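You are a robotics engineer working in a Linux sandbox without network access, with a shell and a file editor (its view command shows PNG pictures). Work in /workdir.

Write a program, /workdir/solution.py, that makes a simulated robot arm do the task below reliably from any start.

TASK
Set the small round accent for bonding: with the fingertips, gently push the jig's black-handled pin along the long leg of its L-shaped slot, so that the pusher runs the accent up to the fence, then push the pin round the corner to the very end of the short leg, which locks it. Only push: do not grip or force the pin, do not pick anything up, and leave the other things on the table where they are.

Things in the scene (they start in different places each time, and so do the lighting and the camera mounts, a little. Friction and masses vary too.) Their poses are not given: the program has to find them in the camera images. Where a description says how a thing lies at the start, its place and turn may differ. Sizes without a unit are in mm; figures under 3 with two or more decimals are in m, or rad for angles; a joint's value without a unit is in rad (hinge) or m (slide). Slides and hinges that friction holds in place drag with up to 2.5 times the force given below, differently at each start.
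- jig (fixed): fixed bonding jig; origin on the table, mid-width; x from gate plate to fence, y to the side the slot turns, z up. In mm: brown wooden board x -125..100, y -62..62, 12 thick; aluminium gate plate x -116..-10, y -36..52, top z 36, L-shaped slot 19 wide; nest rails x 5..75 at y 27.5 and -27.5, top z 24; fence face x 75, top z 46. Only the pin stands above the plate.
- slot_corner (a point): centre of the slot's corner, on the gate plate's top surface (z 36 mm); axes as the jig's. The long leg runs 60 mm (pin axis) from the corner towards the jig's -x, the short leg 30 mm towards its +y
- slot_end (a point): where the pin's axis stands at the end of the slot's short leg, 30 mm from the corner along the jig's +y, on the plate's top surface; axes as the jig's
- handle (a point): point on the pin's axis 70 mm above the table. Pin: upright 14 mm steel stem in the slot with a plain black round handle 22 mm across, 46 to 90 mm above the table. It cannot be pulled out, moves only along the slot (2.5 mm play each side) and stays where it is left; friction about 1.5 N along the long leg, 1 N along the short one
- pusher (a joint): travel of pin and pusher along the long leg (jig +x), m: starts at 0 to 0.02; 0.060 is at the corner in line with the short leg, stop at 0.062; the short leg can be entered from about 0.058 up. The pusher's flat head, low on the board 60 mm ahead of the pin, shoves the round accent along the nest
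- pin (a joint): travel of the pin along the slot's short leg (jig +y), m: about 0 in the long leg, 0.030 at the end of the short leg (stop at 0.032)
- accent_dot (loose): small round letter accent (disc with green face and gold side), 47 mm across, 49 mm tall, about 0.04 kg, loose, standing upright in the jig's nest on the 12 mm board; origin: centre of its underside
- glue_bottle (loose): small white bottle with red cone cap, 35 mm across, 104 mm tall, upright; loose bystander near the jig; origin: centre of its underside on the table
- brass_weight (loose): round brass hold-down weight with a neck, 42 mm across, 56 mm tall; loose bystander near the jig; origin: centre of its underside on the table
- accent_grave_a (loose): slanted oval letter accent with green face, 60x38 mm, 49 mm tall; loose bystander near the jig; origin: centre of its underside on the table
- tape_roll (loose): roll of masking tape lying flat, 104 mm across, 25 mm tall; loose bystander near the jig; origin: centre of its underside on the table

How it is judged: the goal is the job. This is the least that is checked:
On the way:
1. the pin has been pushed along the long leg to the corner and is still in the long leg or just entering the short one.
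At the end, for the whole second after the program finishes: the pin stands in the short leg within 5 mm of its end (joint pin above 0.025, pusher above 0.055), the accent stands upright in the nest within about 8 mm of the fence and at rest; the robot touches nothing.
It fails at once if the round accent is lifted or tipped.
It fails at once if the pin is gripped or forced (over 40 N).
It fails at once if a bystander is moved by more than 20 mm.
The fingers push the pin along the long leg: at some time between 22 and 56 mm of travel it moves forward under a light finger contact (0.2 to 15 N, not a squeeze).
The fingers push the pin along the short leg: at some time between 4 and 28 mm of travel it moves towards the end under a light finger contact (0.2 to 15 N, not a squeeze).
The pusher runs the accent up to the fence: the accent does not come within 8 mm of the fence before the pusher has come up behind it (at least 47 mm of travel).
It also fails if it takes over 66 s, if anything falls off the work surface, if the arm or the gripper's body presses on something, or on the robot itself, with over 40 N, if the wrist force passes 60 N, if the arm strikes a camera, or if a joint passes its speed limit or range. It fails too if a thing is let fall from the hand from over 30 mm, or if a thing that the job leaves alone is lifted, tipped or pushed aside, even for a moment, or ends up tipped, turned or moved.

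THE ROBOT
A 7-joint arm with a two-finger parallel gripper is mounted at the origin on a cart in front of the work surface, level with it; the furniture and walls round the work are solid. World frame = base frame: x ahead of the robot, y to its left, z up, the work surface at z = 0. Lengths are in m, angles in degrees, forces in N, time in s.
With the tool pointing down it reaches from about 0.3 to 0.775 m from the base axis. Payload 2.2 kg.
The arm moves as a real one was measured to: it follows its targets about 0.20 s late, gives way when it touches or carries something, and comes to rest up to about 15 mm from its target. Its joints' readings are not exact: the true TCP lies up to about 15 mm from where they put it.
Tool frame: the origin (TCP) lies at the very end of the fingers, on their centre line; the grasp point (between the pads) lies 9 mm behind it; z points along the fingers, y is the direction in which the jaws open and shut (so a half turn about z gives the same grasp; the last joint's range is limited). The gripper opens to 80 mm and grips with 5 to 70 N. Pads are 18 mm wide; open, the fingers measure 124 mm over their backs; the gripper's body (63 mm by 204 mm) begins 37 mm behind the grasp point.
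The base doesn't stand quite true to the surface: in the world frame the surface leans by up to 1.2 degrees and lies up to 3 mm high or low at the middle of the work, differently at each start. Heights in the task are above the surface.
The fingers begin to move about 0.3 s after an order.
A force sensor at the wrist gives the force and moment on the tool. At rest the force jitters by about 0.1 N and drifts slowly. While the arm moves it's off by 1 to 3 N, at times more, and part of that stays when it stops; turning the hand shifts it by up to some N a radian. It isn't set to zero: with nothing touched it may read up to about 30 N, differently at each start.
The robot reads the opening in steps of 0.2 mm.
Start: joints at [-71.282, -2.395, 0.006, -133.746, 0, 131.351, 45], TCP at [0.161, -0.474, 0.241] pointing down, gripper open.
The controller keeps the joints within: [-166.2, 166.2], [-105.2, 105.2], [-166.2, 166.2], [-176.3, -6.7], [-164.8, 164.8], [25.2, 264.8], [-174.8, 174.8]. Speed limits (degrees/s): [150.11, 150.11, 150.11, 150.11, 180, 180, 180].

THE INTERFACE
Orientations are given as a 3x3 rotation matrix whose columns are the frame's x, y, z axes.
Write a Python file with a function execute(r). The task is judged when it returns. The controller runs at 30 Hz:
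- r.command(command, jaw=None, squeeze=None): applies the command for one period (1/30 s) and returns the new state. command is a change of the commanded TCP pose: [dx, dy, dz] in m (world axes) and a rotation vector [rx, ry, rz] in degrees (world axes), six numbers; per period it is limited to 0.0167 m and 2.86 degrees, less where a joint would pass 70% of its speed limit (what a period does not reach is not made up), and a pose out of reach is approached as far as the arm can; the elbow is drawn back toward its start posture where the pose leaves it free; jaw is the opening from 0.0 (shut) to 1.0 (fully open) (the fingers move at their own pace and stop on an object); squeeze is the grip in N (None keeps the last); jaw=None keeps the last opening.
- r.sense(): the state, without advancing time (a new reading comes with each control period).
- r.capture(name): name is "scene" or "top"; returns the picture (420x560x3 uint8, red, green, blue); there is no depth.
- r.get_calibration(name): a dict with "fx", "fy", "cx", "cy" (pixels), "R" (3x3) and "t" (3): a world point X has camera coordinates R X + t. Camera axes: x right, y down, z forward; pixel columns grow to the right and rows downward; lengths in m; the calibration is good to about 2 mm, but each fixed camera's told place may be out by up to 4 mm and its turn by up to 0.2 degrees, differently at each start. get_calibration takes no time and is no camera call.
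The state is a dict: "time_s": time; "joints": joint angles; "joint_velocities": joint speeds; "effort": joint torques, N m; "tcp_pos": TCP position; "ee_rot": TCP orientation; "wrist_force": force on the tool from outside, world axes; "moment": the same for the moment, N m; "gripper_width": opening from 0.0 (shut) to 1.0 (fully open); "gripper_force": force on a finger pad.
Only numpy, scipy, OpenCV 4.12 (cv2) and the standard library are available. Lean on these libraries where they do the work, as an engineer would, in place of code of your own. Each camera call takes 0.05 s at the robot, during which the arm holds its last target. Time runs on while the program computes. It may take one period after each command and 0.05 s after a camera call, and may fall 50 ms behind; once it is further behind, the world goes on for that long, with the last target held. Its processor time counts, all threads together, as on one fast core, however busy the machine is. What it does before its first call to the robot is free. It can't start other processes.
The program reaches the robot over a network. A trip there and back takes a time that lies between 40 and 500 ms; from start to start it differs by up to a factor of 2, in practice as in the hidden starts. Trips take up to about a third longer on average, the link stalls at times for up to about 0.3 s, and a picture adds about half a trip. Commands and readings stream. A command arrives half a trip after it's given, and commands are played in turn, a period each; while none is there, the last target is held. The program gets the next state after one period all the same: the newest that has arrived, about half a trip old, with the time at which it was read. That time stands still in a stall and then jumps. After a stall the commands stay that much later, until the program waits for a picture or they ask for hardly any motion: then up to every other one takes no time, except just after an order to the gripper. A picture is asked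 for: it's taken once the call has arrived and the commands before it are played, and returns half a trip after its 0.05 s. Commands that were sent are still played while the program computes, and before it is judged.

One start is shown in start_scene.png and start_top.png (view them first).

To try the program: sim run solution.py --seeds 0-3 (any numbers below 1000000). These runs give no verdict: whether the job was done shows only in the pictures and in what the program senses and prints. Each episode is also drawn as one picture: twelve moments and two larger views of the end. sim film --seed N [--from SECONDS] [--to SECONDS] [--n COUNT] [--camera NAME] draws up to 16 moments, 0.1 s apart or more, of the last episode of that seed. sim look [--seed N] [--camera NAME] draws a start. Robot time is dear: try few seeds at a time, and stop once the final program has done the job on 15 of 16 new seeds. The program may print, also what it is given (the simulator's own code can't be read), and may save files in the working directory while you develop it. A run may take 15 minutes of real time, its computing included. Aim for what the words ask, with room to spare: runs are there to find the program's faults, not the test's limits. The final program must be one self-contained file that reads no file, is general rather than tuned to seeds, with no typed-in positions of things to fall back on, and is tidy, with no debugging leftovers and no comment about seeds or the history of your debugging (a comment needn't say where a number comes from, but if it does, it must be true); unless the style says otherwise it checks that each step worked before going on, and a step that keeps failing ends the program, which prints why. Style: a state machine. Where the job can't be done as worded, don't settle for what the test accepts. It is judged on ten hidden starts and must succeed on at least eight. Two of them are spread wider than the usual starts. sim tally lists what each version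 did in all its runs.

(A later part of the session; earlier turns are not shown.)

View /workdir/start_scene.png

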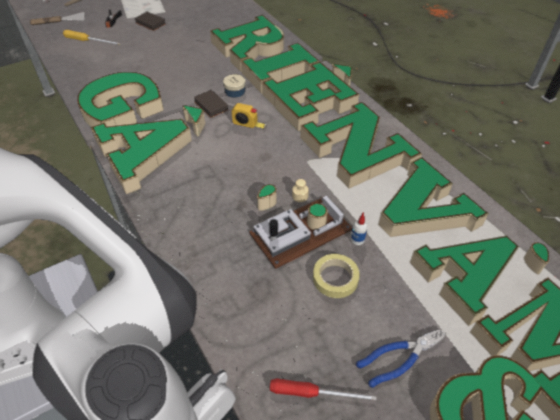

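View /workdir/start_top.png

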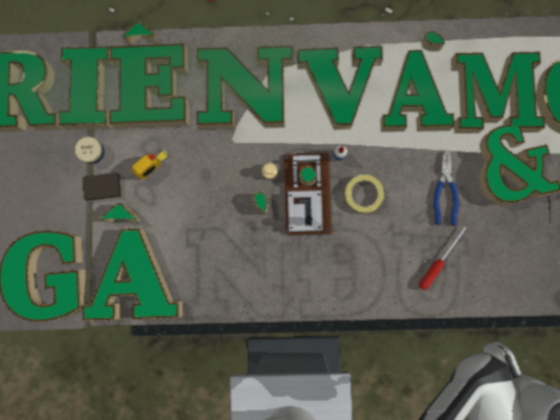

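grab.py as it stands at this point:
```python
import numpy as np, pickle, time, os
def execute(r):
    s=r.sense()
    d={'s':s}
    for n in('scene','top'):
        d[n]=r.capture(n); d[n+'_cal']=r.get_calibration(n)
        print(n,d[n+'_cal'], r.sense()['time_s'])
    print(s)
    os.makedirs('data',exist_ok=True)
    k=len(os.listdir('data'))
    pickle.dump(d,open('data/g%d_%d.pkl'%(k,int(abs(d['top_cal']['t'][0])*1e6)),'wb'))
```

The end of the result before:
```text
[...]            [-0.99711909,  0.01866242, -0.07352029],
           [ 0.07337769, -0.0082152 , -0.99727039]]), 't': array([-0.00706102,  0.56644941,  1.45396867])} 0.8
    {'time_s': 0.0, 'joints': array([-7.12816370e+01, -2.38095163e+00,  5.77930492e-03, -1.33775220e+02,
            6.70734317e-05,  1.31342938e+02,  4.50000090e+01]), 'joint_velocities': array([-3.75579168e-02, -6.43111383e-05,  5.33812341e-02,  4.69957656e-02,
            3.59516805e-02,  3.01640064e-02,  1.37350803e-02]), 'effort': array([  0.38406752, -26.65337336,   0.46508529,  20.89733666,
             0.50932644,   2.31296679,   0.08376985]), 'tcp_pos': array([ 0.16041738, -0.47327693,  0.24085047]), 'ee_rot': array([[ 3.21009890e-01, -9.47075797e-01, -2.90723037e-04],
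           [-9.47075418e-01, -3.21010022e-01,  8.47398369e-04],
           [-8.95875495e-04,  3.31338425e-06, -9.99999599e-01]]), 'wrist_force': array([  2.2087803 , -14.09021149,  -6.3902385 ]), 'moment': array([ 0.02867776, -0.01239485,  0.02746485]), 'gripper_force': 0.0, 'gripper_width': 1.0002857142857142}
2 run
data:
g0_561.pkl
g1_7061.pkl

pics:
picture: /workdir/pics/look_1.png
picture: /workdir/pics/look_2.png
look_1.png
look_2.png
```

```bash
cd /workdir; sed -i '/print/d' grab.py; sim run grab.py --seeds 2-11 | grep -v peaks; cat > view.py <<'E'
import pickle,glob,cv2,numpy as np
fs=sorted(glob.glob('data/g*.pkl'),key=lambda f:int(f.split('/g')[1].split('_')[0]));print(fs)
for n in('top','scene'):
    T=[]
    for f in fs:
        d=pickle.load(open(f,'rb'));c=d[n+'_cal']
        p=c['R']@np.array([.56,-.05,0.02])+c['t'];u=int(c['fx']*p[0]/p[2]+c['cx']);v=int(c['fy']*p[1]/p[2]+c['cy'])
        T.append(cv2.resize(d[n][v-80:v+80,u-80:u+80,::-1],None,fx=3,fy=3,interpolation=cv2.INTER_CUBIC))
    cv2.imwrite(f'pics/{n}_all.png',np.vstack([np.hstack(T[i:i+4]) for i in range(0,12,4)]))
E
python3 view.py
```

View /workdir/pics/top_all.png

View /workdir/pics/scene_all.png

```text
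seed 2: ran (1.9 s)
seed 3: ran (1.94 s)
seed 4: ran (2.07 s)
seed 5: ran (2.18 s)
seed 6: ran (1.83 s)
seed 7: ran (1.94 s)
seed 8: ran (2.2 s)
seed 9: ran (1.91 s)
seed 10: ran (1.88 s)
seed 11: ran (2.17 s)
10 run
['data/g0_561.pkl', 'data/g1_7061.pkl', 'data/g2_6388.pkl', 'data/g3_2477.pkl', 'data/g4_2204.pkl', 'data/g5_2903.pkl', 'data/g6_33085.pkl', 'data/g7_25016.pkl', 'data/g8_1447.pkl', 'data/g9_4018.pkl', 'data/g10_15355.pkl', 'data/g11_14284.pkl']
```

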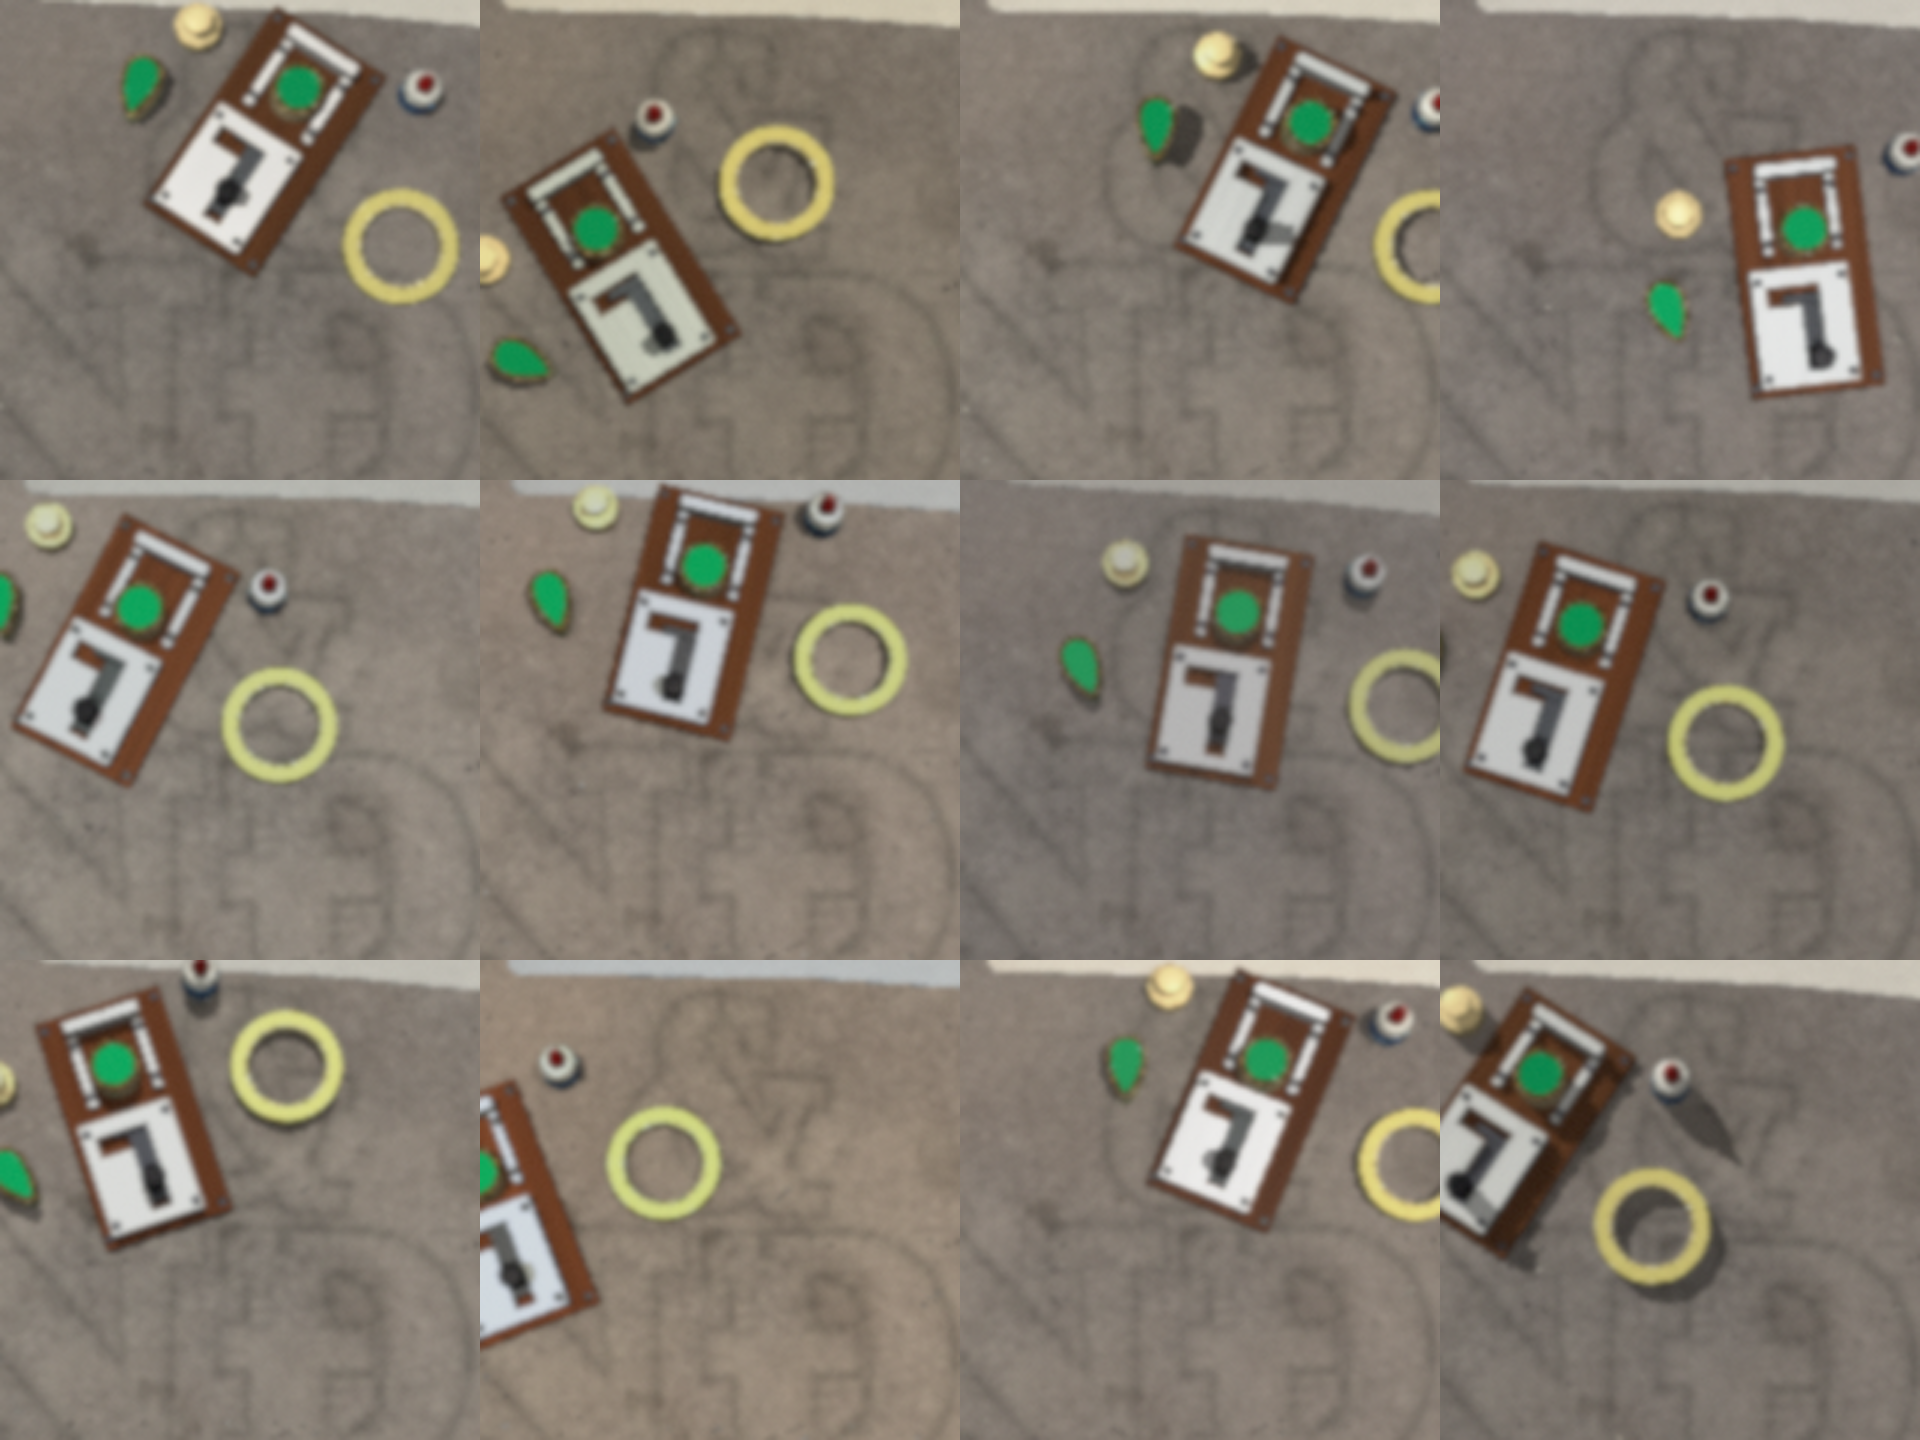

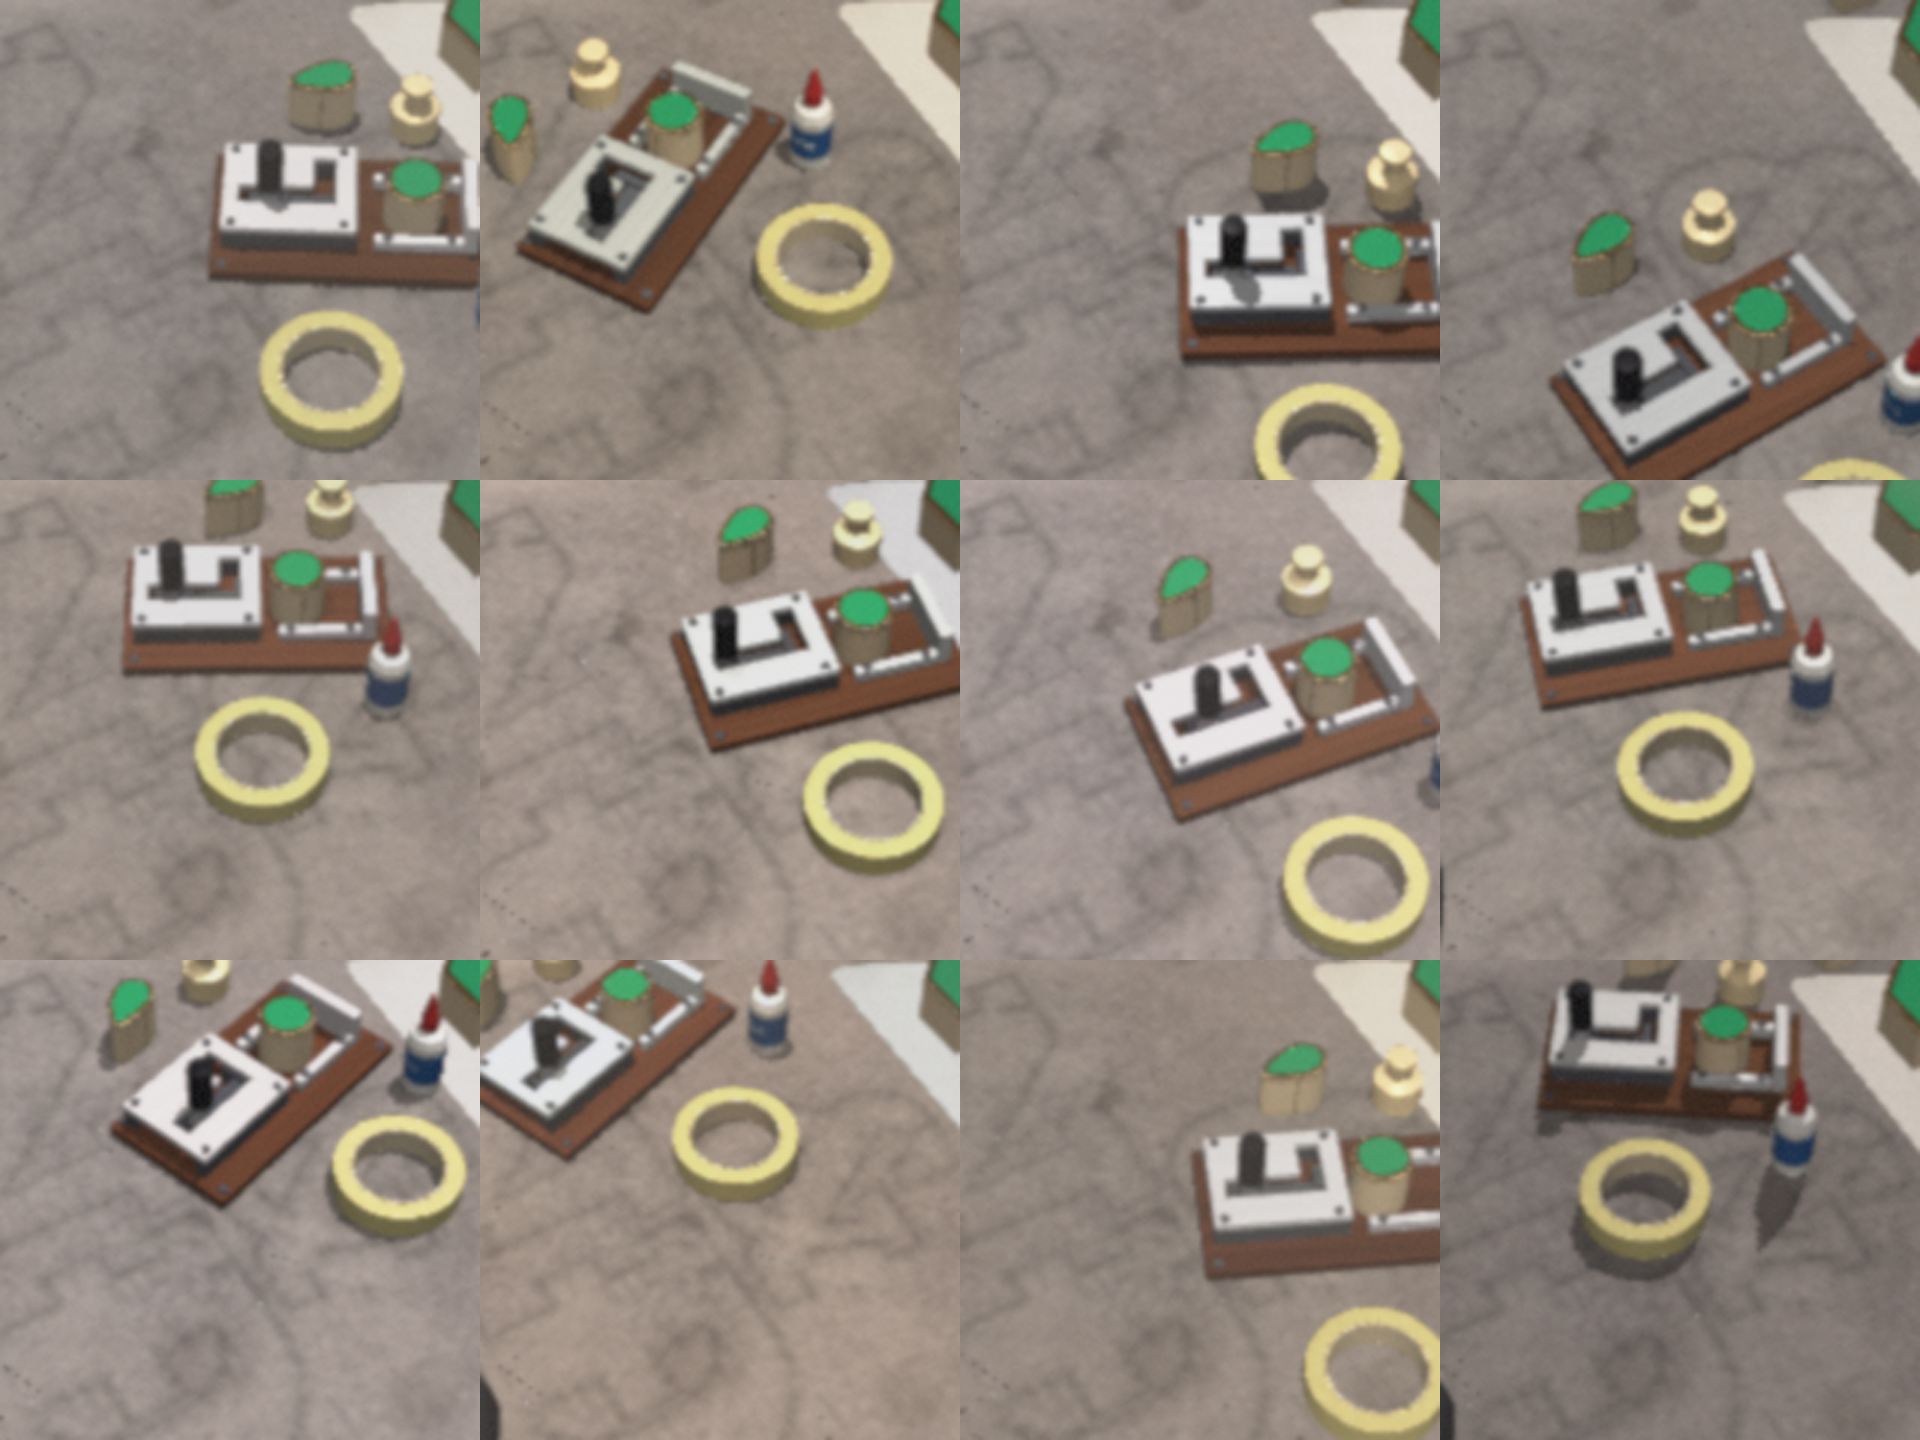

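```bash
cd /workdir; cat > vis.py <<'E'
import numpy as np, cv2
from scipy.optimize import least_squares
from scipy.ndimage import map_coordinates
from scipy.special import ndtr
PLATE=(-.116,-.010,-.036,.052); BOARD=(-.125,.1,-.062,.062); PZ=.036
CORNER=-.034
def project(cal,P):
    c=np.asarray(P)@np.asarray(cal['R']).T+cal['t']
    return np.stack([cal['fx']*c[...,0]/c[...,2]+cal['cx'],cal['fy']*c[...,1]/c[...,2]+cal['cy']],-1)
def toworld(pose,P):
    c,s=np.cos(pose[2]),np.sin(pose[2])
    return np.asarray(P)@np.array([[c,s,0],[-s,c,0],[0,0,1]])+[pose[0],pose[1],0]
def sample(img,cal,P):
    uv=project(cal,P).astype(np.float32)
    return cv2.remap(img,uv[...,0],uv[...,1],cv2.INTER_LINEAR,borderMode=cv2.BORDER_REPLICATE)
def grid(x0,x1,y0,y1,step,z):
    X,Y=np.meshgrid(np.arange(x0,x1+step/2,step),np.arange(y0,y1+step/2,step),indexing='ij')
    return np.dstack([X,Y,np.full_like(X,z)])
def box(P,b,blur=.002):
    x,y=P[...,0],P[...,1]
    return (ndtr((x-b[0])/blur)-ndtr((x-b[1])/blur))*(ndtr((y-b[2])/blur)-ndtr((y-b[3])/blur))
def plate(P,blur=.002):
    w=.0095
    slot=np.maximum(box(P,(CORNER-.06-w,CORNER+w,-w,w),blur),box(P,(CORNER-w,CORNER+w,-w,.03+w),blur))
    return box(P,PLATE,blur)*(1-slot)
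def coarse(img,cal):
    step=.004
    G=grid(.15,1.0,-.55,.55,step,PZ)
    im=sample(img.min(2).astype(np.float32),cal,G)
    T=grid(-.14,.14,-.14,.14,step,0);best=(-1,)
    for yaw in np.radians(np.arange(-180,180,6)):
        P=toworld((0,0,-yaw),T)
        t=plate(P,.003)+box(P,(.075,.087,-.035,.035),.003)+.7*sum(box(P,(.005,.075,y-.003,y+.003),.003) for y in(-.029,.029))-.45*box(P,BOARD,.003)
        m=cv2.matchTemplate(im,t.astype(np.float32),cv2.TM_CCOEFF_NORMED)
        i,j=np.unravel_index(m.argmax(),m.shape)
        if m[i,j]>best[0]: best=(m[i,j],np.array([*(G[i,j,:2]+.14),yaw]))
    return best
def fine(img,cal,pose):
    g=img.min(2).astype(np.float32)
    P=grid(-.124,-.002,-.044,.060,.002,PZ); t=plate(P,.003).ravel()
    def res(p):
        uv=project(cal,toworld(p,P)).reshape(-1,2)
        return (map_coordinates(g,uv.T[::-1],order=1)-p[3]*t-p[4])
    s=least_squares(res,[*pose,150,50],x_scale=[.001,.001,.02,10,10],loss='soft_l1',f_scale=15,diff_step=None)
    return s.x,np.sqrt(np.mean(s.fun**2))
if __name__=='__main__':
    import pickle,glob,time
    fs=sorted(glob.glob('data/g*.pkl'),key=lambda f:int(f.split('/g')[1].split('_')[0]))
    A={'top':[],'scene':[]}
    for f in fs:
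        d=pickle.load(open(f,'rb'));t=time.time()
        sc,p=coarse(d['top'],d['top_cal']);t1=time.time()
        a,ra=fine(d['top'],d['top_cal'],p);b,rb=fine(d['scene'],d['scene_cal'],a[:3])
        print('%.2f'%sc,np.round(p,3),np.round(a[:3],4),np.round((b-a)[:3]*[1e3,1e3,57.3],1),round(ra),round(rb),'%.2f %.2f'%(t1-t,time.time()-t1))
        for n,q in(('top',a),('scene',b)):
            A[n].append(sample(d[n].astype(np.float32),d[n+'_cal'],toworld(q,grid(-.14,.12,-.08,.08,.00025,PZ))))
    im=np.hstack([np.mean(A[n],0) for n in A]).astype(np.uint8)[...,::-1].copy()
    for x in range(-140,120,10):
        cv2.putText(im,str(x),(0,(x+140)*4),0,.4,(0,255,255)); cv2.line(im,(30,(x+140)*4),(1280,(x+140)*4),(0,160,160),1)
    for y in range(-80,80,10): cv2.line(im,((y+80)*4,0),((y+80)*4,1040),(0,160,160) if y else (0,0,255),1)
    cv2.imwrite('pics/mean.png',im)
    m=np.mean(A['top'],0).min(2)
    print(np.round(m[:, (25+80)*4][::4][10:140]));print(np.round(m[(140-55)*4][::4][35:140]));print(np.round(m[(140-34)*4][::4][35:140]))
    print([-d[n+'_cal']['R'].T@d[n+'_cal']['t'] for n in A])
E
python3 vis.py
```

View /workdir/pics/mean.png

```text
0.74 [ 0.666 -0.078 -0.628] [ 0.6656 -0.0764 -0.5843] [-2.3  3.8  0.4] 17 44 0.22 0.07
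0.87 [0.554 0.05  0.524] [0.5526 0.0507 0.5397] [ 4.4 -3.1 -0.2] 15 39 0.21 0.05
0.77 [ 0.638 -0.138 -0.524] [ 0.6393 -0.1353 -0.4898] [-5.7  1.9  0.4] 21 51 0.18 0.05
0.85 [ 0.546 -0.158  0.105] [ 0.5452 -0.1599  0.1045] [-1.2 -0.1 -0. ] 16 38 0.16 0.03
0.84 [ 0.642  0.046 -0.524] [ 0.642  0.048 -0.507] [1.4 2.6 0.4] 16 44 0.16 0.05
0.72 [ 0.678 -0.034 -0.314] [ 0.6786 -0.0303 -0.2618] [ 1.8 -0.1  0.5] 14 51 0.16 0.05
0.85 [ 0.634 -0.074 -0.105] [ 0.6331 -0.0756 -0.1443] [ 1.6  5.3 -0.6] 10 45 0.17 0.05
0.87 [ 0.618  0.054 -0.314] [ 0.6179  0.0535 -0.3275] [-2.6  1.4  0.5] 13 45 0.20 0.07
0.82 [0.654 0.058 0.314] [0.6538 0.0577 0.3301] [-7.1  4.5  0.3] 14 47 0.20 0.06
0.84 [0.57  0.162 0.314] [0.5679 0.1645 0.3473] [4.1 1.8 0.9] 16 45 0.18 0.07
0.74 [ 0.666 -0.102 -0.419] [ 0.6678 -0.1036 -0.4199] [ 2.7  2.2 -0.2] 18 41 0.18 0.04
0.75 [ 0.642  0.094 -0.628] [ 0.6453  0.0971 -0.5699] [-0.5 -3.4  0.4] 21 44 0.19 0.05
[ 99.  93.  86.  78.  70.  62.  55.  50.  50.  53.  63.  79.  98. 120.
 141. 161. 176. 188. 197. 202. 205. 207. 208. 208. 208. 208. 208. 208.
 208. 208. 208. 208. 208. 208. 207. 207. 207. 207. 206. 206. 206. 206.
 206. 206. 206. 206. 206. 206. 207. 207. 207. 207. 207. 207. 207. 207.
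 207. 207. 207. 207. 207. 207. 207. 207. 207. 207. 207. 207. 207. 207.
 207. 207. 207. 207. 207. 207. 207. 207. 207. 206. 204. 201. 196. 188.
 176. 160. 142. 122. 102.  84.  68.  56.  49.  44.  42.  41.  41.  41.
  44.  49.  59.  73.  90. 110. 131. 150. 167. 181. 191. 198. 202. 204.
 205. 206. 205. 203. 199. 193. 183. 170. 153. 133. 113.  93.  75.  61.
  51.  44.  42.  43.]
[ 36.  38.  41.  48.  58.  73.  91. 111. 132. 151. 168. 182. 192. 198.
 203. 205. 206. 207. 207. 207. 207. 207. 207. 207. 207. 207. 207. 207.
 206. 205. 203. 199. 193. 184. 173. 160. 144. 128. 114. 103.  94.  88.
  86.  84.  83.  82.  82.  83.  85.  88.  94. 105. 118. 133. 149. 164.
 177. 188. 196. 201. 204. 206. 206. 207. 207. 207. 207. 207. 207. 207.
 207. 207. 207. 207. 207. 207. 207. 207. 207. 207. 207. 207. 207. 207.
 207. 207. 207. 207. 206. 206. 205. 204. 201. 196. 187. 176. 161. 144.
 124. 105.  89.  77.  69.  67.  71.]
[ 36.  38.  41.  48.  59.  74.  92. 112. 132. 152. 168. 182. 192. 199.
 203. 205. 206. 207. 207. 207. 207. 207. 207. 207. 207. 207. 207. 207.
 206. 205. 203. 199. 192. 184. 172. 158. 143. 127. 112. 100.  91.  86.
  82.  81.  80.  80.  80.  79.  79.  78.  78.  76.  75.  72.  70.  67.
  64.  61.  58.  57.  55.  55.  54.  53.  52.  51.  50.  48.  46.  43.
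  41.  39.  37.  36.  35.  35.  36.  38.  44.  52.  65.  82. 101. 121.
 140. 159. 174. 186. 196. 200. 202. 203. 200. 195. 188. 175. 160. 143.
 123. 105.  87.  76.  69.  67.  72.]
[array([3.99333137e-01, 2.48869966e-05, 1.48253885e+00]), array([ 0.18118943, -0.66250941,  0.95922593])]
```

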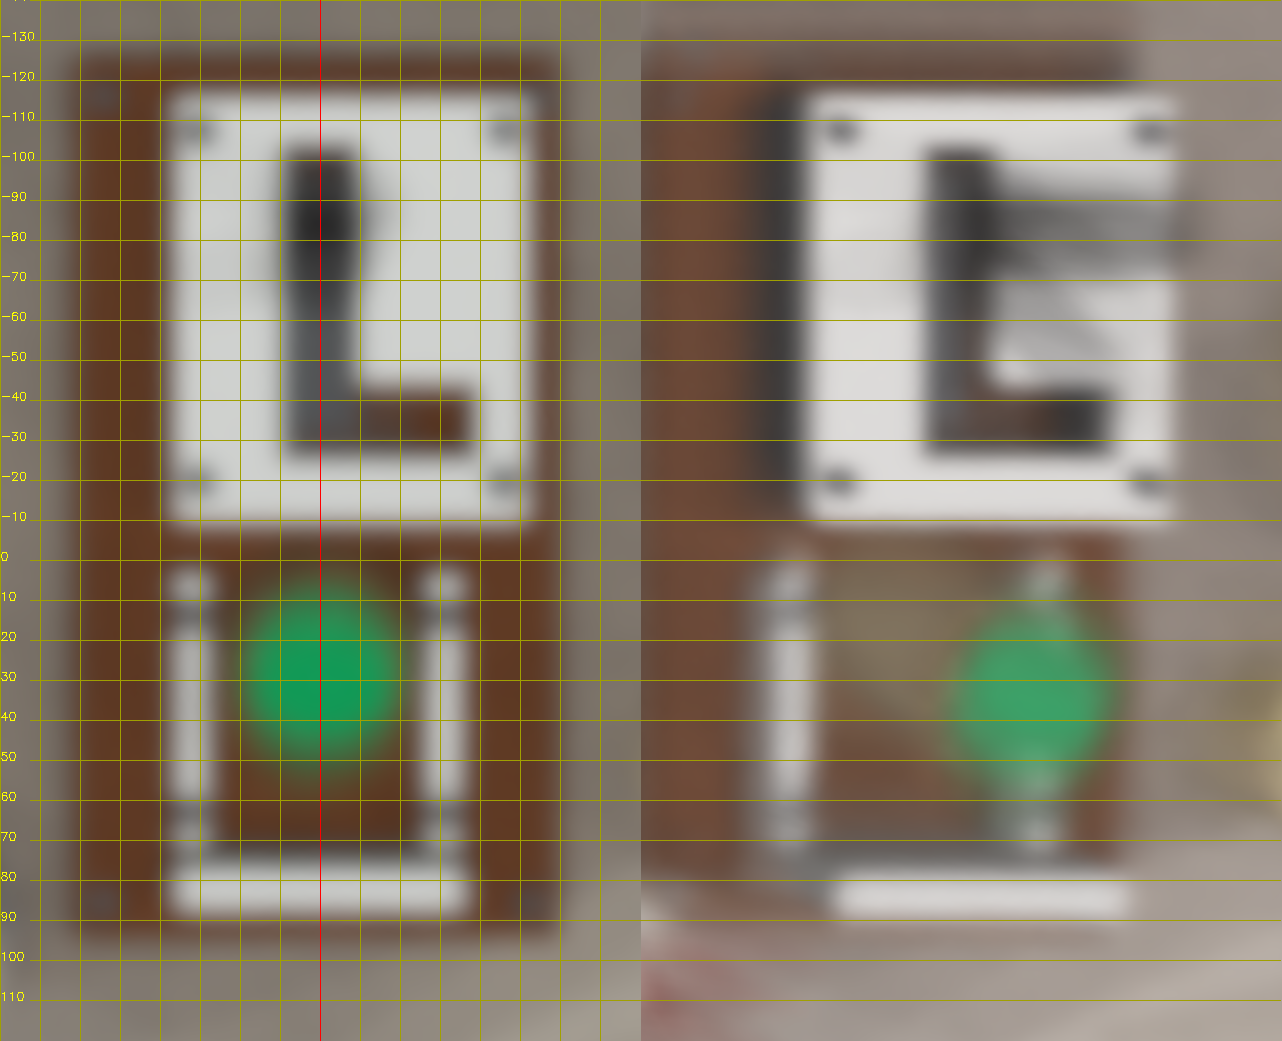

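```bash
cd /workdir; sed -i 's/CORNER=-.034/CORNER=-.035/' vis.py; sed '/^if __name__/,$d' vis.py > ex1.py; cat >> ex1.py <<'E'
import pickle
from scipy.spatial.transform import Rotation as Ro
def execute(r):
    s=r.sense();L=[];I=[]
    C={n:r.get_calibration(n) for n in('top','scene')}
    im={n:r.capture(n) for n in C}
    p=coarse(im['top'],C['top'])[1];a=fine(im['top'],C['top'],p)[0][:3];b=fine(im['scene'],C['scene'],a)[0][:3]
    st={'p':s['tcp_pos'].copy(),'R':Ro.from_matrix(s['ee_rot'])}
    def cmd(d,w=np.zeros(3),jaw=None):
        s=r.command([*d,*np.degrees(w)],jaw=jaw);st['p']=st['p']+d;st['R']=Ro.from_rotvec(w)*st['R'];L.append((st['p'],st['R'].as_matrix(),s));return s
    def move(p,R,T,jaw=None):
        n=int(T*30);u=np.linspace(0,1,n+1);u=np.diff(3*u**2-2*u**3);d=p-st['p'];w=(R*st['R'].inv()).as_rotvec()
        for k in u:cmd(d*k,w*k,jaw)
    def wait(T,jaw=None):
        for _ in range(int(T*30)):s=cmd(np.zeros(3),jaw=jaw)
        return s
    def snap():
        s=wait(.9);I.append((s,{n:r.capture(n) for n in C}));print(np.round((s['tcp_pos']-st['p'])*1e3,1),np.round(np.degrees((Ro.from_matrix(s['ee_rot'])*st['R'].inv()).as_rotvec()),1),np.round(s['wrist_force'],1),np.round(s['joints']))
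    down=lambda y:Ro.from_euler('z',y)*Ro.from_euler('x',np.pi)
    J=lambda x,y,z:toworld(a,np.array([x,y,z]))
    move(J(-.13,0,.16),down(a[2]),3.5,0);snap()
    move(J(-.13,0,.13),down(np.radians(60)),2);snap()
    wait(1,1);snap()
    move(J(-.13,0,.13),Ro.from_rotvec(np.radians(30)*np.array([.87,-.5,0])*-1)*down(np.radians(60)),2,0);snap()
    move(J(-.13,0,.13),Ro.from_rotvec(np.radians(55)*np.array([.87,-.5,0])*-1)*down(np.radians(60)),2,0);snap()
    move(J(-.21,0,.13),down(a[2]),3,0);snap()
    move(J(-.21,0,.025),down(a[2]),2,0);s=wait(1);f0=s['wrist_force']
    for k in range(300):
        s=cmd(np.array([0,0,-.008/30]))
        if s['wrist_force'][2]-f0[2]>8:break
    wait(1)
    move(J(-.21,0,.13),down(a[2]),2,0)
    pickle.dump((C,im,a,b,L,I),open('ex1.pkl','wb'))
E
sim run ex1.py --seeds 3; cat > v1.py <<'E'
import pickle,cv2,numpy as np
from vis import *
C,im,a,b,L,I=pickle.load(open('ex1.pkl','rb'))
rows=[]
for n in('scene','top'):
    T=[]
    for s,i in I:
        uv=project(C[n],s['tcp_pos']);u,v=uv.astype(int)
        c=cv2.resize(i[n][v-60:v+60,u-60:u+60,::-1],None,fx=5,fy=5,interpolation=cv2.INTER_CUBIC)
        cv2.circle(c,tuple(((uv-[u-60,v-60]+.5)*5).astype(int)),3,(0,0,255),-1);T.append(c)
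    cv2.imwrite(f'pics/e_{n}.png',np.vstack([np.hstack(T[:3]),np.hstack(T[3:6])]))
for p,R,s in L[-260:-50:5]:print('%.2f'%s['time_s'],np.round(p*1e3,1),np.round((s['tcp_pos'])*1e3,1),np.round(s['wrist_force'],1))
E
python3 v1.py
```

View /workdir/pics/e_scene.png

View /workdir/pics/e_top.png

```text
seed 3: ran (36.35 s, 0.17 s of it while the program computed)
  peaks (forces smoothed over 0.04 s; joint_speed as a share of its limit): {'wrist_N': 12.26, 'joint_speed': 0.22}
  printed:
    [-6.   2.9  0.5] [ 0.4  0.4 -1.2] [ 6.6 -0.1  0.3] [ -34.   -2.   12. -147.    1.  145.   17.]
    [-3.7  2.5  1.3] [ 0.7  0.4 -1.2] [ 6.5 -0.3 -0. ] [ -28.    3.    5. -147.    0.  150.  -37.]
    [-3.8  2.2  1.2] [ 0.5  0.5 -1.1] [ 6.3 -0.4  0.2] [ -26.    3.    3. -147.    0.  150.  -37.]
    [-3.8  2.7 -1.2] [ 1.6 -0.5  0.2] [ 6.1 -0.3  0.2] [ -13.    8.   -1. -140.  -38.  133.    1.]
    [-4.1  1.7 -1.8] [ 1.7 -0.3 -0.1] [ 6.7 -0.3  0.6] [   2.   18.   -7. -132.  -49.  111.   14.]
    [ 1.  -1.8 -3.4] [-0.3  1.3 -0.4] [ 7.  -0.2  0.2] [ -17.   -5.  -11. -158.   -4.  152.   14.]
seed 3 drawn, picture: /workdir/pics/film_13_3.png
1 run
26.18 [ 336.6 -181.6   25. ] [ 332.1 -178.9   27.2] [7.  0.3 0.2]
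26.37 [ 336.6 -181.6   25. ] [ 332.5 -179.    27.3] [ 6.6  0.  -0. ]
26.54 [ 336.6 -181.6   25. ] [ 332.5 -179.    27.3] [6.7 0.3 0.2]
26.71 [ 336.6 -181.6   24.7] [ 332.5 -179.    27.3] [6.9 0.1 0.2]
26.88 [ 336.6 -181.6   23.4] [ 332.5 -179.    27.3] [6.6 0.2 0.2]
27.05 [ 336.6 -181.6   22.1] [ 332.5 -179.    27.3] [6.8 0.1 0.3]
27.18 [ 336.6 -181.6   20.7] [ 332.5 -179.    26.9] [ 6.6 -0.2 -0.1]
27.37 [ 336.6 -181.6   19.4] [ 332.4 -178.9   25.7] [ 6.7 -0.3  0.4]
27.54 [ 336.6 -181.6   18.1] [ 332.3 -178.9   24.3] [ 6.3 -0.1 -0.5]
27.71 [ 336.6 -181.6   16.7] [ 332.3 -178.9   22.9] [ 6.7 -0.7  0.1]
27.84 [ 336.6 -181.6   15.4] [ 332.3 -178.9   21.9] [ 6.5 -0.4  0.2]
28.03 [ 336.6 -181.6   14.1] [ 332.3 -178.9   20.4] [ 6.3 -0.2  0.1]
28.19 [ 336.6 -181.6   12.7] [ 332.3 -179.    19.2] [ 6.8 -0.6  0.3]
28.38 [ 336.6 -181.6   11.4] [ 332.3 -179.    17.8] [ 6.7 -0.4  0.5]
28.54 [ 336.6 -181.6   10.1] [ 332.3 -179.    16.4] [ 7.1 -0.2  0.2]
28.71 [ 336.6 -181.6    8.7] [ 332.4 -179.1   15.1] [6.7 0.2 0.4]
28.87 [ 336.6 -181.6    7.4] [ 332.4 -179.1   13.9] [6.7 0.3 0.1]
29.05 [ 336.6 -181.6    6.1] [ 332.4 -179.1   12.4] [ 6.8 -0.   0.2]
29.21 [ 336.6 -181.6    4.7] [ 332.4 -179.2   11.2] [6.3 0.  0.1]
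29.38 [ 336.6 -181.6    3.4] [ 332.3 -179.3    9.9] [ 6.6 -0.1  0.7]
29.55 [ 336.6 -181.6    2.1] [ 332.3 -179.4    8.5] [ 6.8 -0.2  0.3]
29.68 [ 336.6 -181.6    0.7] [ 332.3 -179.4    7.4] [7.1 0.1 0.5]
29.88 [ 336.6 -181.6   -0.6] [ 332.3 -179.5    5.9] [ 6.9 -0.   0.8]
30.02 [ 336.6 -181.6   -1.9] [ 332.3 -179.6    4.8] [ 6.9 -0.1  0.9]
30.18 [ 336.6 -181.6   -3.3] [ 332.2 -179.6    3.5] [ 6.7 -0.2  0.7]
30.38 [ 336.6 -181.6   -4.6] [ 332.2 -179.7    2. ] [ 7.  -0.3  0.2]
30.53 [ 336.6 -181.6   -5.9] [ 332.2 -179.8    0.7] [ 6.6 -0.5  0.1]
30.70 [ 336.6 -181.6   -7.3] [ 332.2 -179.8   -0.6] [ 6.8 -0.   0.5]
30.88 [ 336.6 -181.6   -8.6] [ 332.2 -179.9   -2. ] [ 6.9 -0.1  0.6]
31.04 [ 336.6 -181.6   -9.9] [ 332.2 -180.    -3.3] [ 6.8 -0.2  0.7]
31.20 [ 336.6 -181.6  -11.3] [ 332.2 -180.    -4.5] [5.5 1.1 5.6]
31.38 [ 336.6 -181.6  -12.6] [ 332.2 -180.    -4.5] [4.6 1.4 5.7]
31.54 [ 336.6 -181.6  -13.9] [ 332.2 -180.    -4.5] [4.4 1.3 5.9]
31.71 [ 336.6 -181.6  -15.3] [ 332.2 -180.    -4.6] [3.8 1.5 7.2]
31.88 [ 336.6 -181.6  -16.3] [ 332.2 -180.    -4.6] [3.3 2.  8.8]
32.04 [ 336.6 -181.6  -16.3] [ 332.2 -180.    -4.6] [ 2.4  2.3 10.6]
32.21 [ 336.6 -181.6  -16.3] [ 332.2 -180.    -4.6] [ 2.3  2.5 11.1]
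32.36 [ 336.6 -181.6  -16.3] [ 332.2 -180.    -4.6] [ 2.1  2.6 11. ]
32.54 [ 336.6 -181.6  -16.3] [ 332.2 -180.    -4.6] [ 2.2  2.6 11.1]
32.71 [ 336.6 -181.6  -16.3] [ 332.2 -180.    -4.6] [ 2.4  2.6 11.2]
32.88 [ 336.6 -181.6  -16.2] [ 332.2 -180.    -4.6] [ 2.1  2.7 11.4]
33.04 [ 336.6 -181.6  -12.2] [ 332.2 -180.    -4.6] [ 2.2  2.7 11.4]
```

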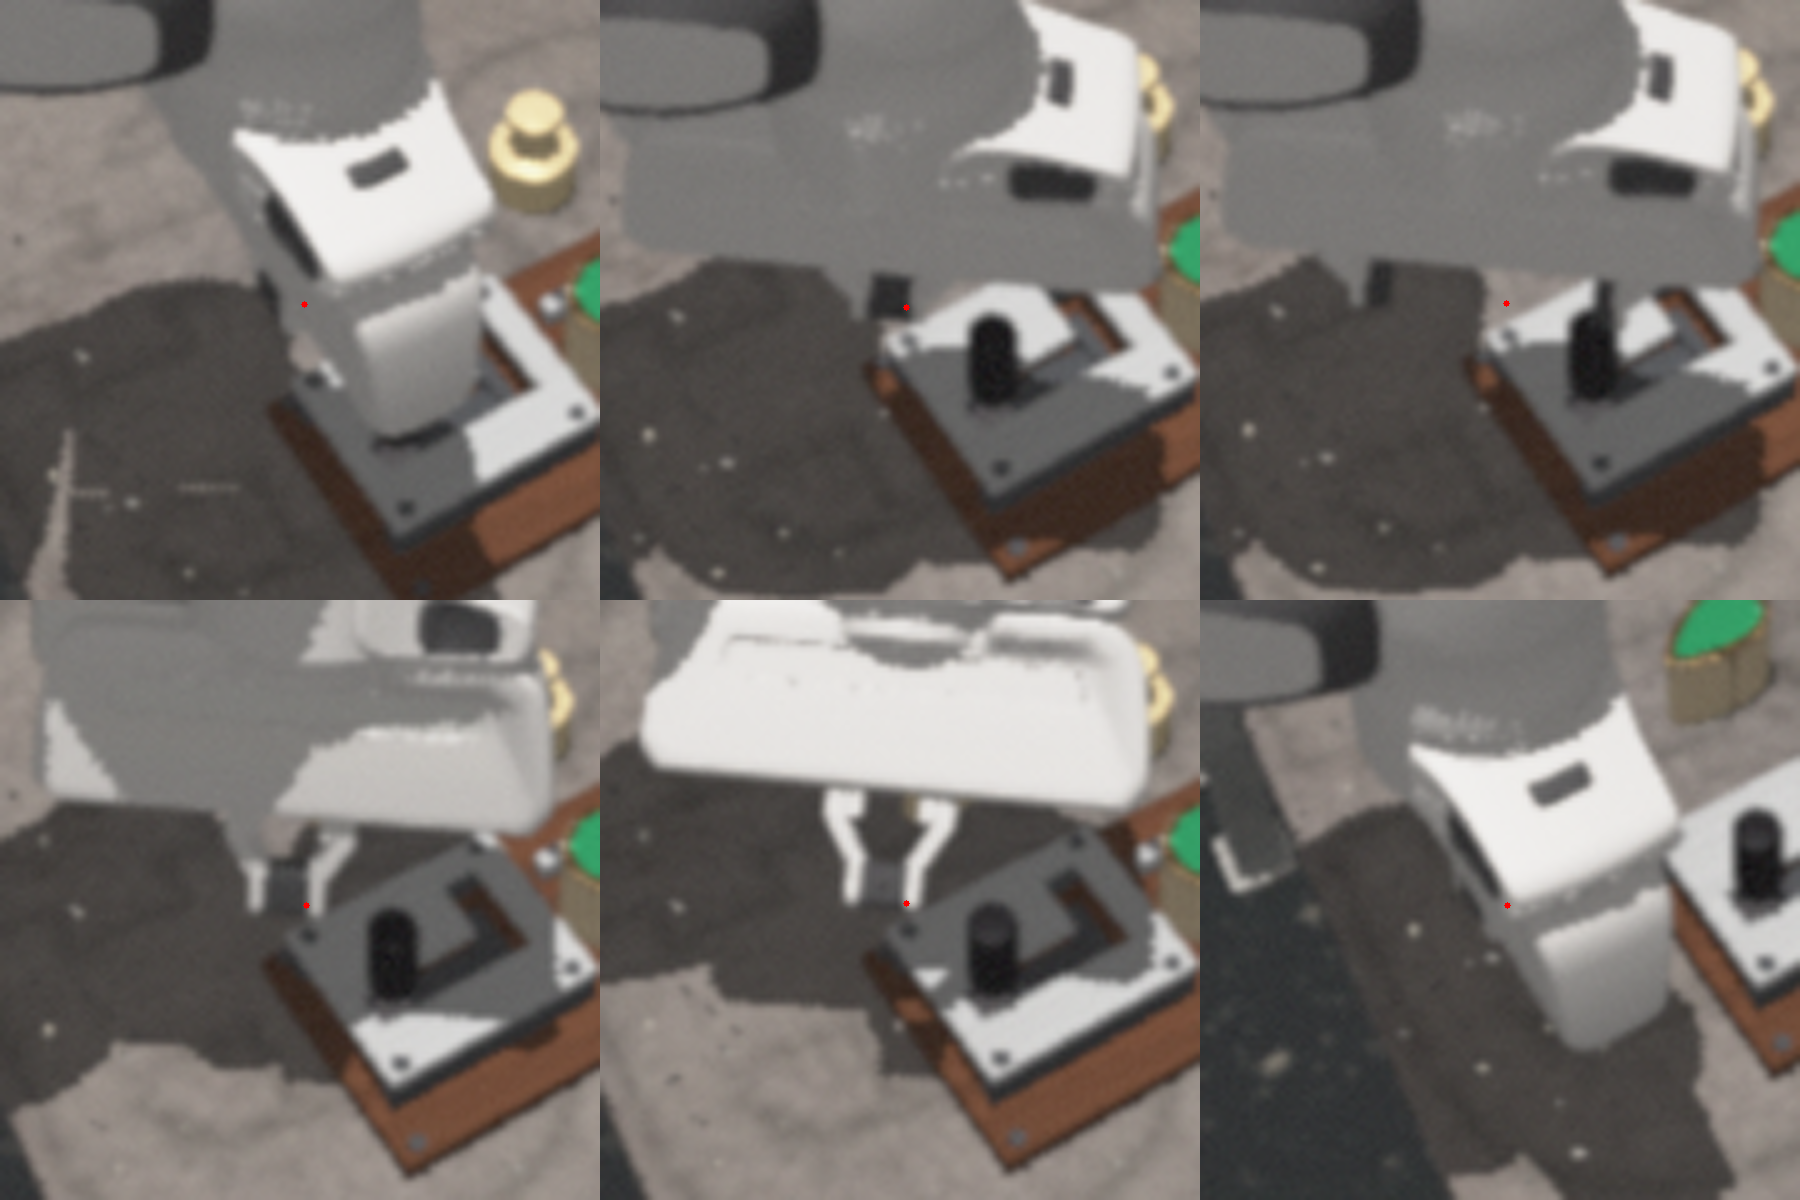

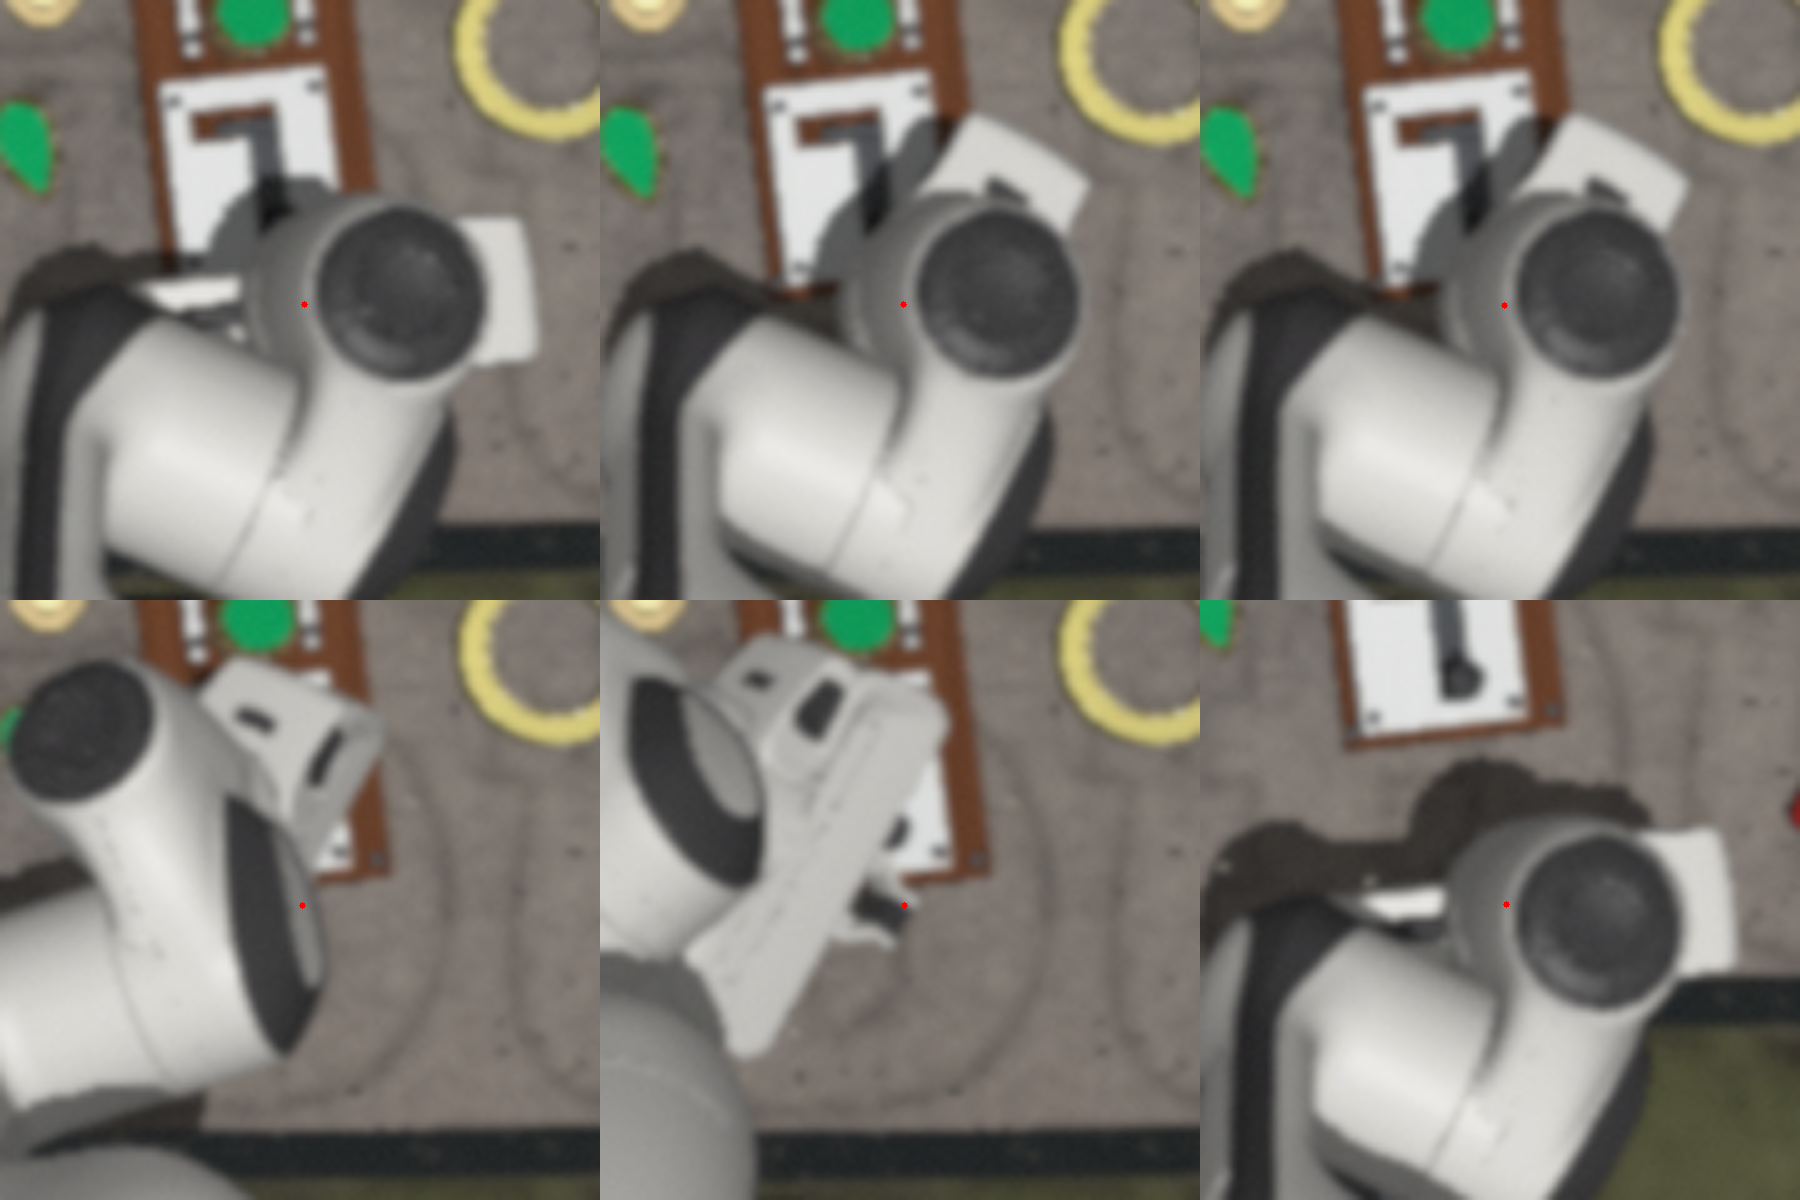

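```bash
cd /workdir; cat > v2.py <<'E'
import pickle,cv2,numpy as np
from vis import *
C,im,a,b,L,I=pickle.load(open('ex1.pkl','rb'))
T=[]
for k,n in((4,'scene'),(3,'scene'),(4,'top')):
    s,i=I[k];R=s['ee_rot'];cam=-C[n]['R'].T@C[n]['t'];v=R.T@(cam-s['tcp_pos']);print(v/np.linalg.norm(v))
    Z,Y=np.meshgrid(np.arange(-.06,.02,.000125),np.arange(-.04,.04,.000125),indexing='ij')
    P=np.dstack([0*Y+.009*np.sign(v[0]),Y,Z])@R.T+s['tcp_pos']
    uv=project(C[n],P).astype(np.float32);c=cv2.remap(i[n][...,::-1].copy(),uv[...,0],uv[...,1],cv2.INTER_CUBIC)
    for j in range(0,640,80):
        c[j]=c[:,j]=(0,200,200);cv2.putText(c,str(j//8-60),(0,j+12),0,.4,(0,0,255));cv2.putText(c,str(j//8-40),(j,630),0,.4,(0,0,255))
    T.append(c)
cv2.imwrite('pics/f.png',np.hstack(T))
E
python3 v2.py
```

View /workdir/pics/f.png

```text
[-0.99790124  0.05616747 -0.03222301]
[-0.89084819  0.05732364 -0.45067006]
[-0.74595221 -0.06872774 -0.6624438 ]
```

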